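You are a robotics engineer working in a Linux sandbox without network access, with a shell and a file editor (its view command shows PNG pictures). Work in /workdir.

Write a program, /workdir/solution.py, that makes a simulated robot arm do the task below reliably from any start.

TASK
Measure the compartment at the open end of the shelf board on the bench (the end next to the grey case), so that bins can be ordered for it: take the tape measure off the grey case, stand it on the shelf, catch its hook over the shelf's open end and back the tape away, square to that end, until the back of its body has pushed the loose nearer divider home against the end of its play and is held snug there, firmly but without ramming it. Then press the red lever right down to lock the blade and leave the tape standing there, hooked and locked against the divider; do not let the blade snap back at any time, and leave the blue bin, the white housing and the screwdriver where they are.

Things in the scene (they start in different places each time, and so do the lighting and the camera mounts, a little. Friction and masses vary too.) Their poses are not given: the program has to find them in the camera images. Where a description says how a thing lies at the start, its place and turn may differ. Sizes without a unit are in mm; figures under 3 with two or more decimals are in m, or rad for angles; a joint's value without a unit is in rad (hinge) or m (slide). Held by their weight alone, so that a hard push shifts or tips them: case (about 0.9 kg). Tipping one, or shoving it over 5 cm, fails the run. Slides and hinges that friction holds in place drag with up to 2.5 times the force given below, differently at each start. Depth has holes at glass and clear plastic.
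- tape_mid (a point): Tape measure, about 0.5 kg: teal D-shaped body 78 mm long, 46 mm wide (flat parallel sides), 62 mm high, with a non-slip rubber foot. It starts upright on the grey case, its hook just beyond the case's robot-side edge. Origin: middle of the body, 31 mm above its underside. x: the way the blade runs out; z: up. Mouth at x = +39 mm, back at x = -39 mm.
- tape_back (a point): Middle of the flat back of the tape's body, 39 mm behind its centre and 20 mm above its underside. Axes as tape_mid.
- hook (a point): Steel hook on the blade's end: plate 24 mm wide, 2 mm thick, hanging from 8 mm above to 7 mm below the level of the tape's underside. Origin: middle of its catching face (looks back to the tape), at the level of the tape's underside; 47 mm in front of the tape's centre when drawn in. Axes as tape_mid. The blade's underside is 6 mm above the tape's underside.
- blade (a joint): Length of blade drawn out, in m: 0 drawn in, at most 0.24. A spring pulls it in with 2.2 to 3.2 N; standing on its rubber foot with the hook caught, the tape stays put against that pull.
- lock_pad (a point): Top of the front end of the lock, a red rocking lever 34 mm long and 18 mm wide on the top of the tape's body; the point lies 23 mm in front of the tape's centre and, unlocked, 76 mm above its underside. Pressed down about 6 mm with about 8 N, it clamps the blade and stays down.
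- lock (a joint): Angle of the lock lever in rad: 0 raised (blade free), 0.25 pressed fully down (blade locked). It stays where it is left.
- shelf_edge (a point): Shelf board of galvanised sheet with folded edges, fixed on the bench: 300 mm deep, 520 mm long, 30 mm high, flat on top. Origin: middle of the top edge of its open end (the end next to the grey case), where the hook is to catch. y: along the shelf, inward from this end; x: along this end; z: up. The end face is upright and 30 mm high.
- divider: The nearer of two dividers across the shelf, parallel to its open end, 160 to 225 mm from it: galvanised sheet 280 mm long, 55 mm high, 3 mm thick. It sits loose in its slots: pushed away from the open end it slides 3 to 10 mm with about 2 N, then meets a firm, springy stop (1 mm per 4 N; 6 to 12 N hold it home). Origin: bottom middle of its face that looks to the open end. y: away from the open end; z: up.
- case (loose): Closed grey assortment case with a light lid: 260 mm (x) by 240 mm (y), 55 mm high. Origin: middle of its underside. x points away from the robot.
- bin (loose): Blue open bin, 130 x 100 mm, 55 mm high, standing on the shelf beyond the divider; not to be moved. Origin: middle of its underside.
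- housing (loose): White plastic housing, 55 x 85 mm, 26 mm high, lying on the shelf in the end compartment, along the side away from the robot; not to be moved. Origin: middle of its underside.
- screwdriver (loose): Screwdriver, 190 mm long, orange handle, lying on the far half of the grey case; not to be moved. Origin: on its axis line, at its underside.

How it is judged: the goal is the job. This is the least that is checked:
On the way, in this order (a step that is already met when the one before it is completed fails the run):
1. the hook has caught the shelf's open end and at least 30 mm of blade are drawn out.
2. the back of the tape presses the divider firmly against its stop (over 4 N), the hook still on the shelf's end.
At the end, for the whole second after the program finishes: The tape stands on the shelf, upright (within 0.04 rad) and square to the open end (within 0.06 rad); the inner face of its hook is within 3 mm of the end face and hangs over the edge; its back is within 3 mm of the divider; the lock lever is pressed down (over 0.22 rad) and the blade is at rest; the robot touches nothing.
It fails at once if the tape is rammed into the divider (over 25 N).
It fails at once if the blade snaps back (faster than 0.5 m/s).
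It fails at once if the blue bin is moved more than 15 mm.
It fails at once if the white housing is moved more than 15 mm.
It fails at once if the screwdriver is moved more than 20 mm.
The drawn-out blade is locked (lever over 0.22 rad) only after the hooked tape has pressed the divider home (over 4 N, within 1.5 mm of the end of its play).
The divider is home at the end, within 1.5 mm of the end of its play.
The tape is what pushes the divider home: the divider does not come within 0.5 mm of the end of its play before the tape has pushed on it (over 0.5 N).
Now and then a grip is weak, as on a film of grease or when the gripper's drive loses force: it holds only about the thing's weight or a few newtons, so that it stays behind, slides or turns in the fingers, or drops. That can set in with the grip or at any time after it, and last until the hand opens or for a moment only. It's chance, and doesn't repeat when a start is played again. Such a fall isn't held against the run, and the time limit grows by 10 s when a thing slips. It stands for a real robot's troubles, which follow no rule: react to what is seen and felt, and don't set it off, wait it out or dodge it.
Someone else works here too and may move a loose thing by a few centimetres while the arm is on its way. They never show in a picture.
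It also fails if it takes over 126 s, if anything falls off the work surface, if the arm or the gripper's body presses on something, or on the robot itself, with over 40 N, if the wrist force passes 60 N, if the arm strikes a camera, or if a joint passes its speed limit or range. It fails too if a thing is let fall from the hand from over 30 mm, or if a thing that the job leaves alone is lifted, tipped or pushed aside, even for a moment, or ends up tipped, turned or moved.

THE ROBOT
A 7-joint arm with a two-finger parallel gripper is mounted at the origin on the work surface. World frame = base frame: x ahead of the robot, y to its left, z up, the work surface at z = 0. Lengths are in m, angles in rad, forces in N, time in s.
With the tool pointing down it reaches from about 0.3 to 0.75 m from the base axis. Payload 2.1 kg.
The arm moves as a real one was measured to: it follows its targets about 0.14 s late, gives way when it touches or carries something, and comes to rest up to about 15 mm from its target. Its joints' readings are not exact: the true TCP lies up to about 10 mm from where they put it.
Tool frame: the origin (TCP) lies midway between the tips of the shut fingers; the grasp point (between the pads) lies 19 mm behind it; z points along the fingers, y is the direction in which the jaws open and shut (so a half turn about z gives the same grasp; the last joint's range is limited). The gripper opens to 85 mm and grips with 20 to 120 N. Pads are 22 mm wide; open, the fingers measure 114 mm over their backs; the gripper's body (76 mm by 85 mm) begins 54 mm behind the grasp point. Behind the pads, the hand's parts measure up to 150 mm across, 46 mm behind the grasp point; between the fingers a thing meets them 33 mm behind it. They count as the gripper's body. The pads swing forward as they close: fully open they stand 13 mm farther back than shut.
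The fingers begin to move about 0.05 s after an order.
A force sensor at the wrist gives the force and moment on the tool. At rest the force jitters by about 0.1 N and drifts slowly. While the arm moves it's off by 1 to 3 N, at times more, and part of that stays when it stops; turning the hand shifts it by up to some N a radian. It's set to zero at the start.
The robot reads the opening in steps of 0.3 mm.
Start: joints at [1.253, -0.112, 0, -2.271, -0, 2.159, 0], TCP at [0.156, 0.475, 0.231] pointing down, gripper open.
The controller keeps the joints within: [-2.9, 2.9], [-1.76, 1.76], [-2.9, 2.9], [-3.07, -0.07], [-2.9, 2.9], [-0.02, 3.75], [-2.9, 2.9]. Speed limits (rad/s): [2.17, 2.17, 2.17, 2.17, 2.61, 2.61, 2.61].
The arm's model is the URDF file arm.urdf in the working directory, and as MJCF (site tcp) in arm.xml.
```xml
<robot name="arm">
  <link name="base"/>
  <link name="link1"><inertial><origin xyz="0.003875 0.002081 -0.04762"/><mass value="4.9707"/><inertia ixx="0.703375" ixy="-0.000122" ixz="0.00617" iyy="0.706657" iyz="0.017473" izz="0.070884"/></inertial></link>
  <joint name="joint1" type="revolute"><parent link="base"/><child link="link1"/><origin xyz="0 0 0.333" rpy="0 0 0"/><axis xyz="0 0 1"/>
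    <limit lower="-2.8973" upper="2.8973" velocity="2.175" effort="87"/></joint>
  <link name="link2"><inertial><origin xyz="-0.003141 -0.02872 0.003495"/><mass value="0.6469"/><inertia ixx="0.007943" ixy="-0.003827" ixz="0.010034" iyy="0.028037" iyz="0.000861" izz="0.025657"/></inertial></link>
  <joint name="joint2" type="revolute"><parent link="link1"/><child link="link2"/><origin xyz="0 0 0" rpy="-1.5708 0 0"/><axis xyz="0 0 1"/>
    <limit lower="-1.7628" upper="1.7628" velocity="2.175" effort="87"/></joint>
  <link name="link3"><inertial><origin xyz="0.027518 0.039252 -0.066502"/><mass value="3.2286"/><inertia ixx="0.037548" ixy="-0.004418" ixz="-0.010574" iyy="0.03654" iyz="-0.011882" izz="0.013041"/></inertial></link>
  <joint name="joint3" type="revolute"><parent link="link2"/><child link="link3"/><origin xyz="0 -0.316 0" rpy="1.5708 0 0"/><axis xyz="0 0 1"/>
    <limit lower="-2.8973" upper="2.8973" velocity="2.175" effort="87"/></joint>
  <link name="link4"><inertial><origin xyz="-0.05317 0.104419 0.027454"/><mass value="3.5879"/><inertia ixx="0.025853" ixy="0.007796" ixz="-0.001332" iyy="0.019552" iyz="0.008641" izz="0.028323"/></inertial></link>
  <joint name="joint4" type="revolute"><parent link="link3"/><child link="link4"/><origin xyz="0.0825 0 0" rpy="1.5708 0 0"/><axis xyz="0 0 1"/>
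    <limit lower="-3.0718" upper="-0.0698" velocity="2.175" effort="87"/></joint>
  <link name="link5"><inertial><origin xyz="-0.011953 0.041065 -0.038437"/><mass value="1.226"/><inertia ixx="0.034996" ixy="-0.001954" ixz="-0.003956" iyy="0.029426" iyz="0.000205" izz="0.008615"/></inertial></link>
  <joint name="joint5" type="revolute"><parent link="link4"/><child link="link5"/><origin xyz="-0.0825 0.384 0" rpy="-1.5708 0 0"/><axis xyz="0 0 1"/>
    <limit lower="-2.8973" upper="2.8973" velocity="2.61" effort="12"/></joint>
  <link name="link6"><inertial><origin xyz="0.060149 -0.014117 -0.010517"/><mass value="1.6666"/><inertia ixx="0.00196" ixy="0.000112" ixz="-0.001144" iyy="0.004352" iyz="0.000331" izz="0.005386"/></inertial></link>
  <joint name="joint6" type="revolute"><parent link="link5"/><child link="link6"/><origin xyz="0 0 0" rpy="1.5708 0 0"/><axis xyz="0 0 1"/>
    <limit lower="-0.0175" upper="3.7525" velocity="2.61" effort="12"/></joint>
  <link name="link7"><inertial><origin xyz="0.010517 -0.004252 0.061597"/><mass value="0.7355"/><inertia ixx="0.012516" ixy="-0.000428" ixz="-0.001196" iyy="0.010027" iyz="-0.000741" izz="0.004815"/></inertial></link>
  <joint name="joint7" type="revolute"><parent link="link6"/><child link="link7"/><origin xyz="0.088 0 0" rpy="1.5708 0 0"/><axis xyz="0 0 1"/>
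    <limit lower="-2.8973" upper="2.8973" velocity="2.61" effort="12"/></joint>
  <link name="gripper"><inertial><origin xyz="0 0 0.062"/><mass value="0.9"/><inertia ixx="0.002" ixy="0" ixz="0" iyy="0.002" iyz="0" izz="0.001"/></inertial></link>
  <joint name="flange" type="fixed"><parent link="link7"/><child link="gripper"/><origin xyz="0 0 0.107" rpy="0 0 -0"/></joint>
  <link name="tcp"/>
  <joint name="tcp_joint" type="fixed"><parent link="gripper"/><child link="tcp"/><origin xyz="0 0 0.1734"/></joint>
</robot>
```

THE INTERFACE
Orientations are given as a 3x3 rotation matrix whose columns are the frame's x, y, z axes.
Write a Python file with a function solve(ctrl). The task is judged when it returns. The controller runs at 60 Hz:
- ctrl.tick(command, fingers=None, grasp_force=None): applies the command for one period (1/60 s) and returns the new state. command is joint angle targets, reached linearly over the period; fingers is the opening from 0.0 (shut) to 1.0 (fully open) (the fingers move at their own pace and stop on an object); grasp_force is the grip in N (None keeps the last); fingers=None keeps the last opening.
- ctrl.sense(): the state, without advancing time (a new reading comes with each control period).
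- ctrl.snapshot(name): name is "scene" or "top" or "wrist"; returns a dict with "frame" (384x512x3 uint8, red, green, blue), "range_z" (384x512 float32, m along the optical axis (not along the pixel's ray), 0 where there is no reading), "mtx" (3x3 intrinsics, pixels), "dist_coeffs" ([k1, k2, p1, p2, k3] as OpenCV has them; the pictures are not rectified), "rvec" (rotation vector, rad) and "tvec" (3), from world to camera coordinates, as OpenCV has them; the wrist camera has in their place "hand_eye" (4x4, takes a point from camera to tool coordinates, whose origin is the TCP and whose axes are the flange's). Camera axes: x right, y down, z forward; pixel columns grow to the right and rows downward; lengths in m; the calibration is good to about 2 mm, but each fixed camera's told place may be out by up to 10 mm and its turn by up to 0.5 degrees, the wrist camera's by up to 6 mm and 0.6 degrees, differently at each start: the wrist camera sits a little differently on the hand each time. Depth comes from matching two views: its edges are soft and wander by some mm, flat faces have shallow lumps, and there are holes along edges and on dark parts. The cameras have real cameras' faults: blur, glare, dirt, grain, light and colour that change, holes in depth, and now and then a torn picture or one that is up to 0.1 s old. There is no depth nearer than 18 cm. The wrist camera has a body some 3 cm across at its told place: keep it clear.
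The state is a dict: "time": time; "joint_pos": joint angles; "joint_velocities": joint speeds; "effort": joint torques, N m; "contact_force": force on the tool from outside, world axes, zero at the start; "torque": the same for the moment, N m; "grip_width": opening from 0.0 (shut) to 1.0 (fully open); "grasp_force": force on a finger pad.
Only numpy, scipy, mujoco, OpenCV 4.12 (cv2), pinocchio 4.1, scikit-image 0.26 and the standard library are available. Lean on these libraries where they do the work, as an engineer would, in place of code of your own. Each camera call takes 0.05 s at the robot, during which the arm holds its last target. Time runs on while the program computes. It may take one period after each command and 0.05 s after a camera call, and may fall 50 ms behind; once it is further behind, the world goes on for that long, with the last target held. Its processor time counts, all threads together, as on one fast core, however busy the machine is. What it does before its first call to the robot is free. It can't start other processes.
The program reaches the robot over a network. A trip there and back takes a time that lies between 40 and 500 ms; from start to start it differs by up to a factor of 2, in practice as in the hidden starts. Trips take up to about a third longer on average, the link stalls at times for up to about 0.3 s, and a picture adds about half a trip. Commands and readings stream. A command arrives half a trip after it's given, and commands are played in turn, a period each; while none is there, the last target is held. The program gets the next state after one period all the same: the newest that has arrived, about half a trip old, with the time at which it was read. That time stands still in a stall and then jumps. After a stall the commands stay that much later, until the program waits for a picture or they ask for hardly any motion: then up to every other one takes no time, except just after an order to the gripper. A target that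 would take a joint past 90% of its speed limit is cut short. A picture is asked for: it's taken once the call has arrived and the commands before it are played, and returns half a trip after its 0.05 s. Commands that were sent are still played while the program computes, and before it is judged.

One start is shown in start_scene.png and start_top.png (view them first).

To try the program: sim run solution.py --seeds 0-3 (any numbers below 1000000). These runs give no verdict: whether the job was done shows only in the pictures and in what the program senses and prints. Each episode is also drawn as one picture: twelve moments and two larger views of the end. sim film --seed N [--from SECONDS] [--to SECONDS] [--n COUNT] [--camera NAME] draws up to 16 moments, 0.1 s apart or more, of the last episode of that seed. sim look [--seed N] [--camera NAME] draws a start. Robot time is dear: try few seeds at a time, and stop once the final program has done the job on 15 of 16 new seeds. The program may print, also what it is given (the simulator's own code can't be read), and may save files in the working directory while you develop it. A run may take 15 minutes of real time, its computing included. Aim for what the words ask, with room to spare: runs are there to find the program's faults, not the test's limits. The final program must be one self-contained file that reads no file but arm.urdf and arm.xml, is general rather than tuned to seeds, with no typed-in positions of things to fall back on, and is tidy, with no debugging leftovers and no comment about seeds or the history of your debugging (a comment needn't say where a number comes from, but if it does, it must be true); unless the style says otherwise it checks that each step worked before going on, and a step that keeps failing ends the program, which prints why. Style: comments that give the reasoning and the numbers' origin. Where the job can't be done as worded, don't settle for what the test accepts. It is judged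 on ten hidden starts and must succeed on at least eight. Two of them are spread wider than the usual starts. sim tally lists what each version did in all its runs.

View /workdir/start_scene.png

View /workdir/start_top.png

```bash
cd /workdir; ls -la; cat arm.xml; sim --help; nproc; python --version
```

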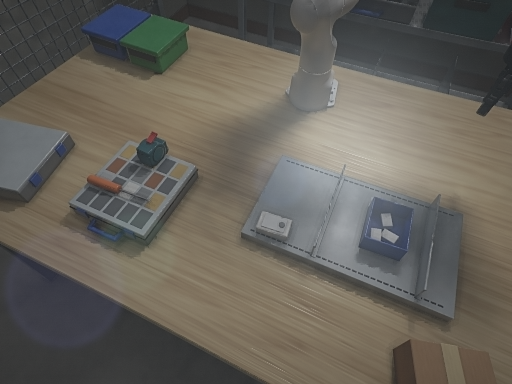

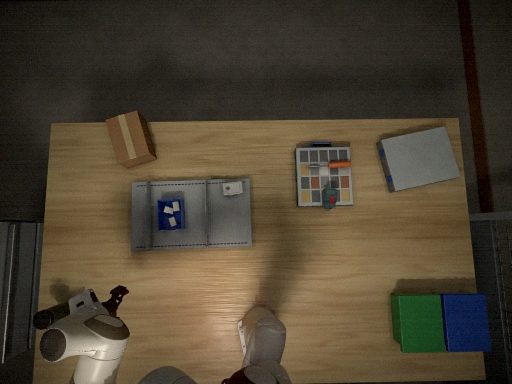

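```text
total 544
drwxr-xr-x  3 agent agent   4096 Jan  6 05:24 .
drwxr-xr-x 23 root  root    4096 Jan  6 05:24 ..
-rw-r--r--  1 agent agent   3563 Jan  1  1970 arm.urdf
-rw-r--r--  1 agent agent   2528 Jan  1  1970 arm.xml
drwxr-xr-x  2 agent agent   4096 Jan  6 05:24 pics
-rw-r--r--  1 agent agent 232000 Jan  1  1970 start_scene.png
-rw-r--r--  1 agent agent 302693 Jan  1  1970 start_top.png
<mujoco model="arm">
  <compiler angle="radian" eulerseq="XYZ"/>
  <worldbody>
    <body name="link1" pos="0 0 0.333" euler="0 0 0">
      <joint name="joint1" axis="0 0 1" range="-2.8973 2.8973" armature="0.258"/>
      <inertial pos="0.003875 0.002081 -0.04762" mass="4.9707" fullinertia="0.703375 0.706657 0.070884 -0.000122 0.00617 0.017473"/>
      <body name="link2" pos="0 0 0" euler="-1.5708 0 0">
        <joint name="joint2" axis="0 0 1" range="-1.7628 1.7628" armature="0.307"/>
        <inertial pos="-0.003141 -0.02872 0.003495" mass="0.6469" fullinertia="0.007943 0.028037 0.025657 -0.003827 0.010034 0.000861"/>
        <body name="link3" pos="0 -0.316 0" euler="1.5708 0 0">
          <joint name="joint3" axis="0 0 1" range="-2.8973 2.8973" armature="0.185"/>
          <inertial pos="0.027518 0.039252 -0.066502" mass="3.2286" fullinertia="0.037548 0.03654 0.013041 -0.004418 -0.010574 -0.011882"/>
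          <body name="link4" pos="0.0825 0 0" euler="1.5708 0 0">
            <joint name="joint4" axis="0 0 1" range="-3.0718 -0.0698" armature="0.19"/>
            <inertial pos="-0.05317 0.104419 0.027454" mass="3.5879" fullinertia="0.025853 0.019552 0.028323 0.007796 -0.001332 0.008641"/>
            <body name="link5" pos="-0.0825 0.384 0" euler="-1.5708 0 0">
              <joint name="joint5" axis="0 0 1" range="-2.8973 2.8973" armature="0.03"/>
              <inertial pos="-0.011953 0.041065 -0.038437" mass="1.226" fullinertia="0.034996 0.029426 0.008615 -0.001954 -0.003956 0.000205"/>
              <body name="link6" pos="0 0 0" euler="1.5708 0 0">
                <joint name="joint6" axis="0 0 1" range="-0.0175 3.7525" armature="0.056"/>
                <inertial pos="0.060149 -0.014117 -0.010517" mass="1.6666" fullinertia="0.00196 0.004352 0.005386 0.000112 -0.001144 0.000331"/>
                <body name="link7" pos="0.088 0 0" euler="1.5708 0 0">
                  <joint name="joint7" axis="0 0 1" range="-2.8973 2.8973" armature="0.037"/>
                  <inertial pos="0.010517 -0.004252 0.061597" mass="0.7355" fullinertia="0.012516 0.010027 0.004815 -0.000428 -0.001196 -0.000741"/>
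                  <body name="gripper" pos="0 0 0.107" euler="0 0 -0">
                    <inertial pos="0 0 0.062" mass="0.9" diaginertia="0.002 0.002 0.001"/>
                    <site name="tcp" pos="0 0 0.1734"/>
                  </body>
                </body>
              </body>
            </body>
          </body>
        </body>
      </body>
    </body>
  </worldbody>
</mujoco>usage: sim [-h] {run,look,film,tally} ...

positional arguments:
  {run,look,film,tally}

options:
  -h, --help            show this help message and exit
4
Python 3.13.15
```

```bash
cd /workdir; sim run --help; sim look --help; sim film --help; sim tally --help; ls pics; sim tally
```

```text
usage: sim run [-h] [--seeds SEEDS] [--film] program

positional arguments:
  program

options:
  -h, --help     show this help message and exit
  --seeds SEEDS
  --film
usage: sim look [-h] [--seed SEED] [--camera CAMERA]

options:
  -h, --help       show this help message and exit
  --seed SEED
  --camera CAMERA
usage: sim film [-h] [--seed SEED] [--from START] [--to STOP] [--n N]
                [--camera CAMERA]

options:
  -h, --help       show this help message and exit
  --seed SEED
  --from START
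  --to STOP
  --n N
  --camera CAMERA
usage: sim tally [-h] [program]

positional arguments:
  program

options:
  -h, --help  show this help message and exit
no runs yet
```

```bash
cd /workdir; for s in 1 2 3 4; do sim look --seed $s --camera top; done; sim look --seed 1 --camera scene; sim look --seed 1 --camera wrist; sim look --seed 1; ls pics
```

```text
picture: /workdir/pics/look_1.png
picture: /workdir/pics/look_2.png
picture: /workdir/pics/look_3.png
picture: /workdir/pics/look_4.png
picture: /workdir/pics/look_5.png
picture: /workdir/pics/look_6.png
picture: /workdir/pics/look_7.png
look_1.png
look_2.png
look_3.png
look_4.png
look_5.png
look_6.png
look_7.png
```

```bash
cd /workdir; python -c "
import cv2,numpy as np
ims=[cv2.imread(f'pics/look_{i}.png') for i in range(1,8)]
print([i.shape for i in ims])
cv2.imwrite('m.png',np.vstack([np.hstack(ims[0:3]),np.hstack(ims[3:6])]))
"
```

View /workdir/m.png

```text
[(384, 512, 3), (384, 512, 3), (384, 512, 3), (384, 512, 3), (384, 512, 3), (384, 512, 3), (384, 512, 3)]
```

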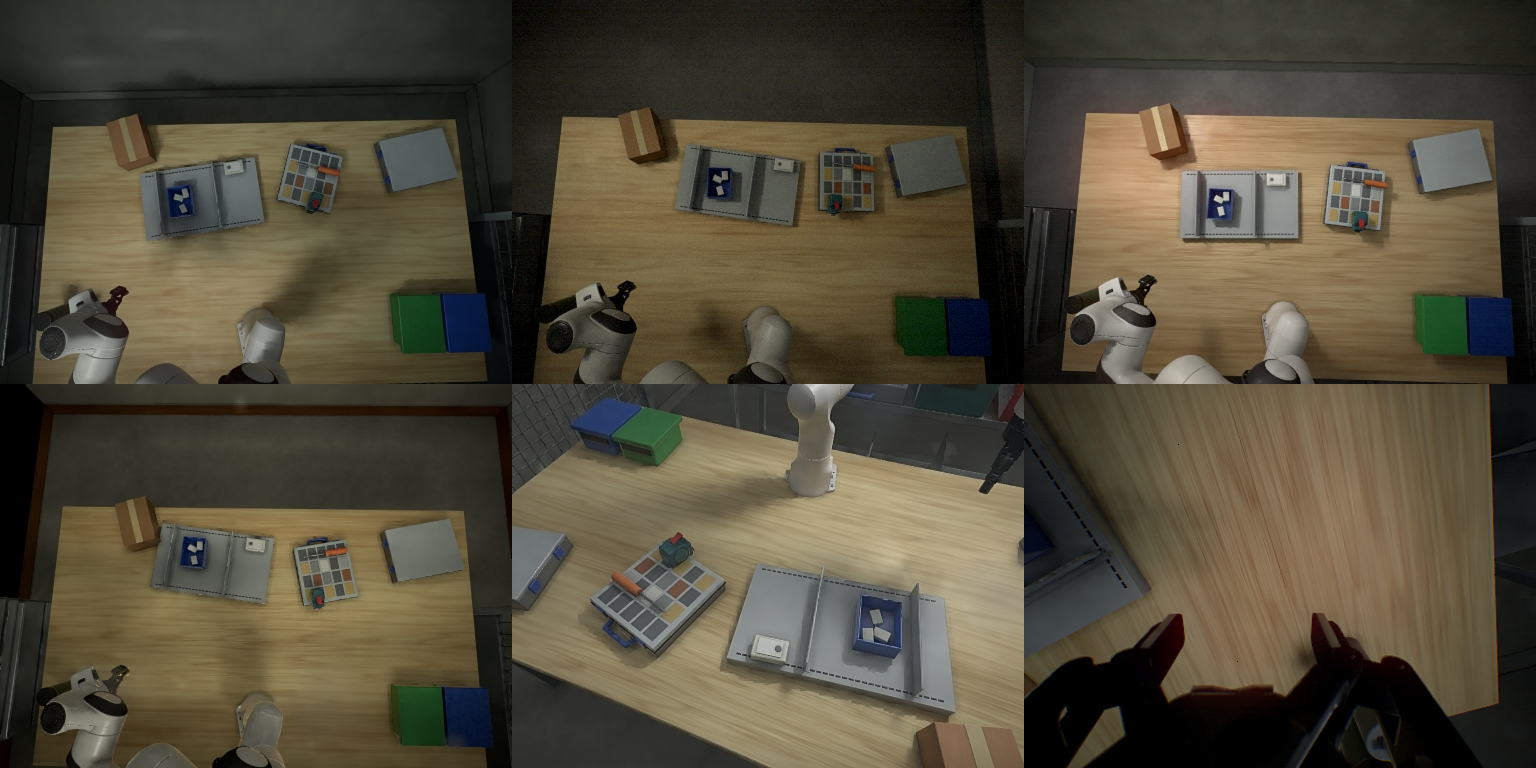

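```bash
cd /workdir; mkdir -p dev data; cat > dev/probe0.py <<'E'
import pickle, numpy as np, time, os
def solve(ctrl):
    s=ctrl.sense(); print(s)
    d={}
    for n in ['top','scene','wrist']:
        d[n]=ctrl.snapshot(n); print(n, ctrl.sense()['time'], {k:v for k,v in d[n].items() if k not in('frame','range_z')})
    d['state']=ctrl.sense()
    q=np.array(s['joint_pos'])
    ts=[]
    for i in range(60):
        ts.append(ctrl.tick(q)['time'])
    print(np.round(ts,3))
    print(os.getcwd(), os.listdir('.'))
    pickle.dump(d,open('data/p0_%d.pkl'%(time.time()*1000%1e8),'wb'))
E
sim run dev/probe0.py --seeds 0-1; ls data pics
```

```text
seed 0: ran (4.85 s)
  peaks (forces smoothed over 0.04 s; joint_speed as a share of its limit): {'wrist_N': 0.03, 'joint_speed': 0.0}
  printed:
    {'time': 0.0, 'joint_pos': array([ 1.25299634e+00, -1.11822753e-01,  6.87406697e-06, -2.27165627e+00,
           -1.92833185e-07,  2.15908587e+00,  6.82374136e-06]), 'joint_velocities': array([-1.28439957e-03, -5.77521448e-04, -1.23148473e-03,  9.14709602e-05,
            6.64488708e-04,  1.89067604e-03,  1.90382712e-04]), 'effort': array([-5.19888990e-03, -2.61184776e+01, -1.31975506e-01,  2.26339975e+01,
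            5.80299821e-01,  2.51924066e+00, -6.69707974e-02]), 'contact_force': array([0., 0., 0.]), 'torque': array([-0.00159075, -0.00102896, -0.00239274]), 'grasp_force': 0.0, 'grip_width': 1.0002810304449647}
    top 0.525 {'mtx': array([[279.37066667,   0.        , 253.79866667],
           [  0.        , 279.37066667, 196.044     ],
           [  0.        ,   0.        ,   1.        ]]), 'dist_coeffs': array([0., 0., 0., 0., 0.]), 'rvec': array([ 2.14784239, -2.16959467,  0.13578069]), 'tvec': array([0.01000289, 0.55059603, 1.17657137])}
    scene 1.35 {'mtx': array([[327.84,   0.  , 253.34],
           [  0.  , 327.84, 196.54],
           [  0.  ,   0.  ,   1.  ]]), 'dist_coeffs': array([0.05, 0.  , 0.  , 0.  , 0.  ]), 'rvec': array([ 1.4698285 ,  2.28752692, -0.70580542]), 'tvec': array([ 0.19737005, -0.34340414,  1.23759172])}
    wrist 2.025 {'mtx': array([[215.296,   0.   , 244.044],
           [  0.   , 230.304, 186.188],
           [  0.   ,   0.   ,   1.   ]]), 'dist_coeffs': array([0., 0., 0., 0., 0.]), 'hand_eye': array([[ 1.53932573e-03,  9.59246849e-01,  2.82565236e-01,
            -7.13640006e-02],
           [-9.99998802e-01,  1.43050042e-03,  5.91441704e-04,
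            -1.04577724e-02],
           [ 1.63128901e-04, -2.82565808e-01,  9.59247902e-01,
            -1.43358448e-01],
           [ 0.00000000e+00,  0.00000000e+00,  0.00000000e+00,
             1.00000000e+00]])}
    [2.025 2.033 2.05  2.067 2.083 2.1   2.117 2.133 2.15  2.167 2.183 2.3
     2.317 2.333 2.35  2.367 2.367 2.375 2.392 2.408 2.425 2.442 2.458 2.475
     2.492 2.508 2.525 2.558 2.575 2.592 2.608 2.625 2.642 2.658 2.675 2.692
     2.708 2.708 2.708 2.717 2.733 2.75  2.767 2.783 2.8   2.817 2.833 2.85
     2.867 2.875 2.875 2.892 2.908 2.925 2.942 2.958 2.975 2.992 3.008 3.025]
    /workdir ['start_scene.png', 'dev', 'arm.xml', 'data', 'pics', 'arm.urdf', 'm.png', 'start_top.png']
seed 1: ran (4.4 s)
  peaks (forces smoothed over 0.04 s; joint_speed as a share of its limit): {'wrist_N': 0.03, 'joint_speed': 0.0}
  printed:
    {'time': 0.0, 'joint_pos': array([ 1.25300070e+00, -1.11818755e-01,  7.89647720e-07, -2.27166061e+00,
            1.03962587e-06,  2.15909741e+00, -1.79980310e-06]), 'joint_velocities': array([-0.001098  , -0.00010413,  0.00120049,  0.00119422,  0.0008245 ,
            0.0009231 ,  0.00055558]), 'effort': array([-4.46384960e-03, -2.61130082e+01, -1.29346167e-01,  2.26405082e+01,
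            5.85171892e-01,  2.52134130e+00, -6.70564335e-02]), 'contact_force': array([0., 0., 0.]), 'torque': array([ 0.00236118, -0.00540228,  0.00159832]), 'grasp_force': 0.0, 'grip_width': 1.0002810304449647}
    top 0.4417 {'mtx': array([[279.37066667,   0.        , 253.79866667],
           [  0.        , 279.37066667, 196.044     ],
           [  0.        ,   0.        ,   1.        ]]), 'dist_coeffs': array([0., 0., 0., 0., 0.]), 'rvec': array([ 2.12852568, -2.17215197,  0.13800017]), 'tvec': array([0.03511195, 0.54137062, 1.1918767 ])}
    scene 0.975 {'mtx': array([[327.84,   0.  , 253.34],
           [  0.  , 327.84, 196.54],
           [  0.  ,   0.  ,   1.  ]]), 'dist_coeffs': array([0.05, 0.  , 0.  , 0.  , 0.  ]), 'rvec': array([ 1.52739929,  2.22878105, -0.70103928]), 'tvec': array([ 0.16221685, -0.36230729,  1.20990771])}
    wrist 1.5917 {'mtx': array([[215.296,   0.   , 244.044],
           [  0.   , 230.304, 186.188],
           [  0.   ,   0.   ,   1.   ]]), 'dist_coeffs': array([0., 0., 0., 0., 0.]), 'hand_eye': array([[ 1.53932573e-03,  9.59246849e-01,  2.82565236e-01,
            -7.13634565e-02],
           [-9.99998802e-01,  1.43050042e-03,  5.91441704e-04,
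            -1.04622876e-02],
           [ 1.63128901e-04, -2.82565808e-01,  9.59247902e-01,
            -1.43356165e-01],
           [ 0.00000000e+00,  0.00000000e+00,  0.00000000e+00,
             1.00000000e+00]])}
    [1.608 1.625 1.642 1.658 1.783 1.8   1.8   1.808 1.825 1.842 1.858 1.875
     1.892 1.908 1.925 1.967 1.983 2.    2.017 2.033 2.05  2.067 2.083 2.083
     2.083 2.083 2.083 2.092 2.108 2.125 2.142 2.158 2.175 2.192 2.208 2.3
     2.317 2.333 2.35  2.367 2.383 2.4   2.417 2.433 2.45  2.467 2.483 2.5
     2.5   2.5   2.517 2.533 2.55  2.567 2.583 2.6   2.617 2.633 2.683 2.7  ]
    /workdir ['start_scene.png', 'dev', 'arm.xml', 'data', 'pics', 'arm.urdf', 'm.png', 'start_top.png']
seed 0 drawn, picture: /workdir/pics/film_2_0.png
seed 1 drawn, picture: /workdir/pics/film_2_1.png
2 run
data:
p0_13374711.pkl
p0_13375456.pkl

pics:
film_2_0.png
film_2_1.png
look_1.png
look_2.png
look_3.png
look_4.png
look_5.png
look_6.png
look_7.png
```

```bash
cd /workdir; cat > dev/look0.py <<'E'
import pickle,glob,cv2,numpy as np
def cloud(s,T=None):
    z=s['range_z']; h,w=z.shape
    uv=np.stack(np.meshgrid(np.arange(w),np.arange(h)),-1).reshape(-1,1,2).astype(np.float32)
    n=cv2.undistortPoints(uv,s['mtx'],s['dist_coeffs']).reshape(h,w,2)
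    P=np.dstack([n*z[...,None],z])
    if T is None:
        R=cv2.Rodrigues(s['rvec'])[0]; return (P-s['tvec'])@R
    return P@T[:3,:3].T+T[:3,3]
if __name__=='__main__':
  rows=[]
  for f in sorted(glob.glob('data/p0*')):
    d=pickle.load(open(f,'rb')); r=[]
    for n in ['top','scene']:
        P=cloud(d[n]); hm=np.clip((P[...,2]+0.02)/0.16,0,1)
        im=cv2.applyColorMap((hm*255).astype(np.uint8),cv2.COLORMAP_TURBO); im[d[n]['range_z']==0]=0
        R=cv2.Rodrigues(d[n]['rvec'])[0]; print(n,-R.T@d[n]['tvec'])
        if n=='top': im=cv2.resize(im[90:282,110:366],None,fx=3,fy=3,interpolation=0)
        else: im=cv2.resize(im,None,fx=1.5,fy=1.5,interpolation=0)
        r.append(im)
    rows.append(np.hstack(r))
  cv2.imwrite('m.png',np.vstack(rows))
E
python dev/look0.py
```

View /workdir/m.png

```text
top [0.3792251  0.01998838 1.25326528]
scene [0.98781648 0.19957046 0.77836224]
top [0.40167823 0.0079059  1.23538186]
scene [0.9832926  0.21981584 0.82056765]
```

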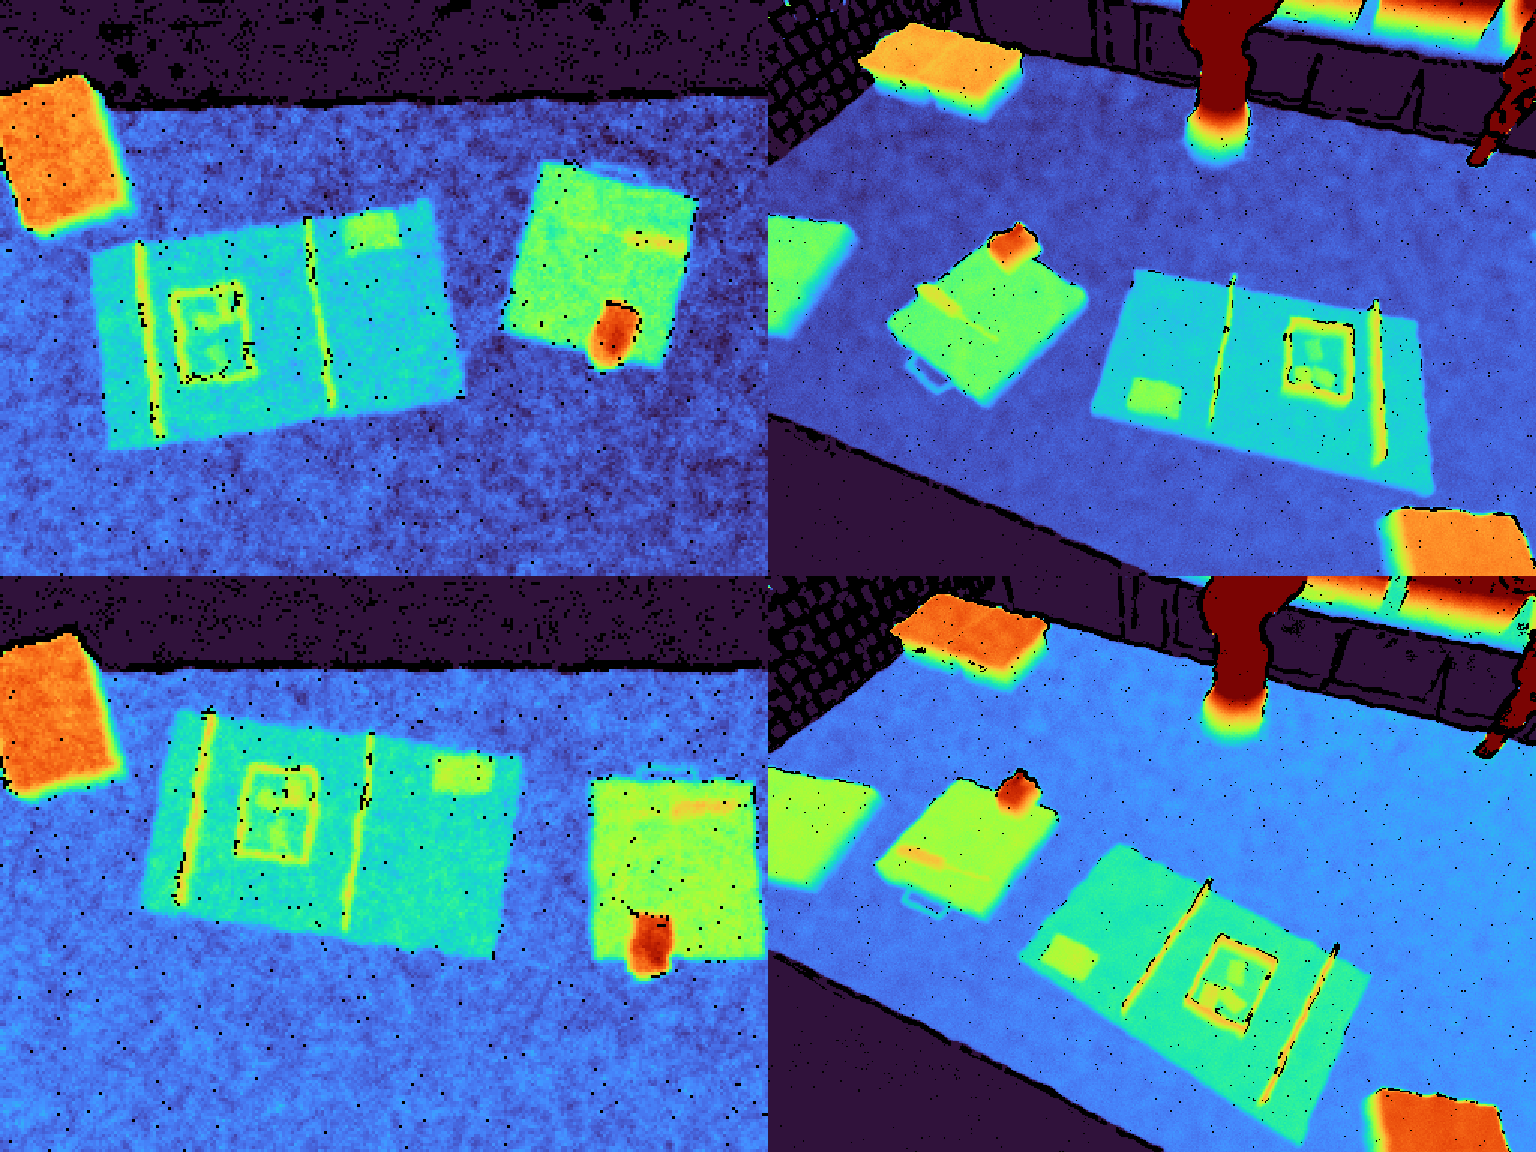

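```bash
cd /workdir; cat > dev/rec.py <<'E'
import pickle, time, numpy as np, os
class Rec:
    def __init__(s,c): s.c=c; s.ticks=[]; s.snaps=[]; s.marks=[]
    def tick(s,q,fingers=None,grasp_force=None):
        st=s.c.tick(q,fingers,grasp_force); s.ticks.append((np.array(q),fingers,st)); return st
    def sense(s): return s.c.sense()
    def snapshot(s,n):
        d=s.c.snapshot(n); s.snaps.append((n,d,s.c.sense(),len(s.ticks))); return d
    def mark(s,m): s.marks.append((len(s.ticks),m))
    def save(s,tag):
        f='data/%s_%d.pkl'%(tag,int.from_bytes(os.urandom(3))); print('saved',f)
        pickle.dump(dict(ticks=s.ticks,snaps=s.snaps,marks=s.marks),open(f,'wb'))
E
cat > dev/base.py <<'E'
import numpy as np, cv2, mujoco
from scipy.spatial.transform import Rotation as Rot
from scipy import ndimage as ndi
M=mujoco.MjModel.from_xml_path('/workdir/arm.xml'); D=mujoco.MjData(M)
def fk(q):
    D.qpos[:]=q; mujoco.mj_kinematics(M,D); return D.site_xpos[0].copy(),D.site_xmat[0].reshape(3,3).copy()
def jac(q):
    fk(q); mujoco.mj_comPos(M,D); J=np.zeros((6,7)); mujoco.mj_jacSite(M,D,J[:3],J[3:],0); return J
def ik(p,R,q):
    q=q.copy()
    for i in range(30):
        p0,R0=fk(q); e=np.r_[p-p0,Rot.from_matrix(R@R0.T).as_rotvec(),-q[2]]
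        if np.abs(e).max()<1e-6: break
        J=np.vstack([jac(q),np.eye(7)[2]])
        q+=np.clip(np.linalg.solve(J.T@J+1e-6*np.eye(7),J.T@e),-.3,.3)
    return q
def down(yaw): 
    c,s=np.cos(yaw),np.sin(yaw); return np.array([[c,s,0],[s,-c,0],[0,0,-1.]])
def cloud(s,T=None):
    z=s['range_z']; h,w=z.shape
    uv=np.stack(np.meshgrid(np.arange(w),np.arange(h)),-1).reshape(-1,1,2).astype(np.float32)
    n=cv2.undistortPoints(uv,s['mtx'],s['dist_coeffs']).reshape(h,w,2)
    P=np.dstack([n*z[...,None],z])
    if T is None:
        R=cv2.Rodrigues(s['rvec'])[0]; return (P-s['tvec'])@R
    return P@T[:3,:3].T+T[:3,3]
def coarse(s):
    P=cloud(s); ok=(s['range_z']>0)&(P[...,0]>.15)&(P[...,0]<.85)&(abs(P[...,1])<.8)
    m=ok&(abs(P[...,2])<.025)
    for t in (.012,.008,.006):
        A=np.c_[P[m][:,:2],np.ones(m.sum())]; c=np.linalg.lstsq(A,P[m][:,2],rcond=None)[0]
        h=P[...,2]-P[...,:2]@c[:2]-c[2]; m=ok&(abs(h)<t)
    lab,n=ndi.label(ndi.binary_opening(ndi.binary_closing(ok&(h>.018)&(h<.042),iterations=3),iterations=3))
    k=np.argmax(np.bincount(lab.ravel())[1:])+1
    pts=P[(lab==k)&ok&(h>.018)&(h<.042)][:,:2].astype(np.float32)
    (cx,cy),(w,l),a=cv2.minAreaRect(pts); a=np.radians(a)
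    if w<l: a+=np.pi/2
    u=np.array([np.cos(a),np.sin(a)]); u*=np.sign(u[1])
    hsv=cv2.cvtColor(s['frame'],cv2.COLOR_RGB2HSV)
    t=ok&(h>.09)&(h<.14)&(hsv[...,0]>70)&(hsv[...,0]<100)&(P[...,0]>.3)&(abs(P[...,1])<.55)
    return np.array([cx,cy])-.26*u,u,np.median(P[t],0),(w,l)
E
cat > dev/probe1.py <<'E'
import sys; sys.path.insert(0,'/workdir/dev')
from base import *; from rec import Rec
def solve(ctrl):
    c=Rec(ctrl)
    q=np.array(c.sense()['joint_pos'])
    e,u,t,sz=coarse(c.snapshot('top')); print(e,u,t,sz)
    c.snapshot('scene')
    st=dict(q=q,p=fk(q)[0],yaw=np.arctan2(*fk(q)[1][[1,0],0]))
    def move(p,yaw,T,lin=False,wait=1.2):
        c.mark('move')
        n=int(T*60); p0,y0=st['p'],st['yaw']
        for i in range(1,n+1):
            s=i/n
            if not lin: s=s**3*(10-15*s+6*s*s)
            st['q']=ik(p0+(p-p0)*s,down(y0+(yaw-y0)*s),st['q']); c.tick(st['q'])
        st['p'],st['yaw']=np.array(p),yaw
        for i in range(int(wait*60)): s=c.tick(st['q'])
        pp,R=fk(s['joint_pos']); print(round(s['time'],2),'err',np.round((pp-p)*1e3,1),np.round(Rot.from_matrix(R@down(yaw).T).as_rotvec(),4),np.round(s['joint_pos']-st['q'],4),np.round(s['contact_force'],2))
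    ys=np.arctan2(u[1],u[0])
    P=lambda a,z: np.r_[e+a*u,z]
    move(P(.08,.22),ys,2.5); c.snapshot('wrist')
    move(P(.06,.13),ys,1.5); c.snapshot('wrist')
    move(P(.03,.10),ys,1.5); c.snapshot('wrist')
    move(P(.13,.10),ys,4,True); c.snapshot('wrist')
    move(P(.145,.10),ys,4,True)
    move(P(.145,.085),ys,4,True)
    move(P(.145,.10),ys,4,True)
    move(P(.06,.22),ys,1.5)
    move(np.r_[t[:2],.24],0,2.5); c.snapshot('wrist')
    move(np.r_[t[:2],.18],0,1.5); c.snapshot('wrist')
    move(np.r_[t[:2],.15],0,1.5); c.snapshot('wrist')
    for i in range(90): c.tick(st['q'],0.0)
    c.snapshot('wrist')
    c.save('p1')
E
sim run dev/probe1.py --seeds 0-1
```

```text
seed 0: ran (52.67 s, 0.12 s of it while the program computed)
  peaks (forces smoothed over 0.04 s; joint_speed as a share of its limit): {'wrist_N': 1.65, 'joint_speed': 0.53}
  printed:
    [ 0.60728309 -0.10705221] [0.16189112 0.98680863] [ 0.48120461 -0.27936115  0.11257031] (0.5270336866378784, 0.3160223066806793)
    5.12 err [-2.3 -0.2 -3.4] [-0.0036 -0.0095 -0.0126] [ 0.0134 -0.0106 -0.0136 -0.0266  0.      0.0256  0.0128] [-1.08  0.23 -0.19]
    8.65 err [-0.6  0.2 -1. ] [-0.0041  0.0109 -0.012 ] [ 0.0146  0.0066 -0.0136  0.01    0.     -0.014   0.0137] [-0.77  0.13  0.03]
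    12.05 err [-0.7 -0.   0.2] [-0.0041  0.0107 -0.012 ] [ 0.0144  0.004  -0.0136  0.0095  0.     -0.0157  0.0138] [-0.75  0.32 -0.2 ]
    18.09 err [-6.  -3.5 -0.7] [-0.0001  0.0044  0.0162] [-0.0052 -0.0122 -0.0001 -0.0207  0.      0.0041 -0.0215] [-1.18  0.22  0.01]
    24.06 err [-5.2 -4.4 -0.9] [-0.0001  0.0009  0.0158] [-0.0065 -0.0123 -0.0001 -0.0224  0.      0.0091 -0.0224] [-0.96  0.12 -0.02]
    29.3 err [-6.6 -4.5 -0.2] [-0.0005  0.0101  0.0158] [-0.0065 -0.0113 -0.0001 -0.0168  0.     -0.0046 -0.0224] [-0.85  0.37  0.02]
    34.39 err [ 1.7 -4.1 -8.3] [ 0.0002 -0.0067  0.0158] [-0.0065  0.0134 -0.0001 -0.0047  0.      0.0248 -0.0224] [-0.97  0.25  0.17]
    37.22 err [ 3.5  1.3 -7.7] [-0.0005 -0.0064 -0.0116] [ 0.003   0.0128 -0.0004 -0.004   0.      0.0231  0.0142] [-0.69  0.24  0.19]
    40.92 err [ 8.1 -3.4 -7. ] [0.0015 0.0032 0.0193] [ 0.006   0.0348 -0.004   0.0264  0.      0.0049 -0.0173] [ 3.96 -3.71  0.12]
    44.38 err [-0.3  1.4 -0.2] [0.0053 0.0099 0.0192] [ 0.006   0.0049 -0.004   0.0086  0.     -0.0149 -0.0172] [ 3.99 -4.11  0.  ]
    47.94 err [-0.3  1.4  0.4] [0.0049 0.0096 0.0193] [ 0.006   0.0032 -0.004   0.0085  0.     -0.0161 -0.0172] [ 3.94 -4.    0.33]
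    saved data/p1_8101533.pkl
seed 1: ran (50.96 s, 0.05 s of it while the program computed)
  peaks (forces smoothed over 0.04 s; joint_speed as a share of its limit): {'wrist_N': 1.09, 'joint_speed': 0.49}
  printed:
    [0.57796996 0.00126233] [-0.1370212   0.99056812] [ 0.51677502 -0.22390052  0.10468352] (0.3092362582683563, 0.5295623540878296)
    4.64 err [-1.8 -0.8 -3.7] [ 0.0003 -0.01   -0.013 ] [ 0.0106 -0.0084 -0.0114 -0.0236  0.      0.0251  0.0122] [ 0.9   1.37 -0.2 ]
    8.08 err [-0.8  0.4 -0.7] [-0.0039  0.0105 -0.0119] [ 0.013   0.0056 -0.0114  0.009   0.     -0.0143  0.0138] [1.   1.19 0.28]
    11.4 err [-1.1  0.4  0.6] [-0.0039  0.0099 -0.0118] [ 0.0131  0.0018 -0.0114  0.0073  0.     -0.0156  0.0139] [ 1.29  1.29 -0.01]
    17.26 err [-1.2 -4.2 -0.3] [-0.0023  0.0101  0.0157] [-0.0063  0.0009 -0.0003  0.0034  0.     -0.0128 -0.0223] [0.94 1.17 0.02]
    23.11 err [-2.3 -5.4 -0.2] [-0.0025  0.0097  0.0152] [-0.0077 -0.0029 -0.0003 -0.0025  0.     -0.0105 -0.0232] [1.14 1.45 0.25]
    28.32 err [-1.1 -5.1  0.8] [-0.0024  0.0096  0.0152] [-0.0077 -0.002  -0.0003  0.0022  0.     -0.0141 -0.0232] [1.23 1.37 0.17]
    33.51 err [ 2.5 -4.2 -9.4] [-0.0001 -0.      0.0152] [-0.0077  0.0207 -0.0003  0.0024  0.      0.0183 -0.0232] [0.86 1.23 0.31]
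    36.23 err [ 3.   2.  -8.1] [ 0.0005 -0.0054 -0.0115] [ 0.0038  0.0142 -0.0009 -0.0045  0.      0.0241  0.0144] [0.84 1.2  0.32]
    39.85 err [ 0.1  0.7 -5.7] [-0.0034 -0.0069  0.019 ] [ 0.0058 -0.0006 -0.0046 -0.0178  0.      0.0248 -0.0178] [-3.97  0.1   0.18]
    43.25 err [-0.7  1.  -0.3] [0.004  0.0106 0.0189] [ 0.0058  0.0051 -0.0046  0.0087  0.     -0.015  -0.0177] [-4.11 -0.03  0.18]
    46.63 err [-0.7  0.9  0.4] [0.0036 0.0103 0.0189] [ 0.0058  0.0034 -0.0046  0.0087  0.     -0.0161 -0.0177] [-4.21 -0.18  0.29]
    saved data/p1_2201089.pkl
seed 0 drawn, picture: /workdir/pics/film_4_0.png
seed 1 drawn, picture: /workdir/pics/film_4_1.png
2 run
```

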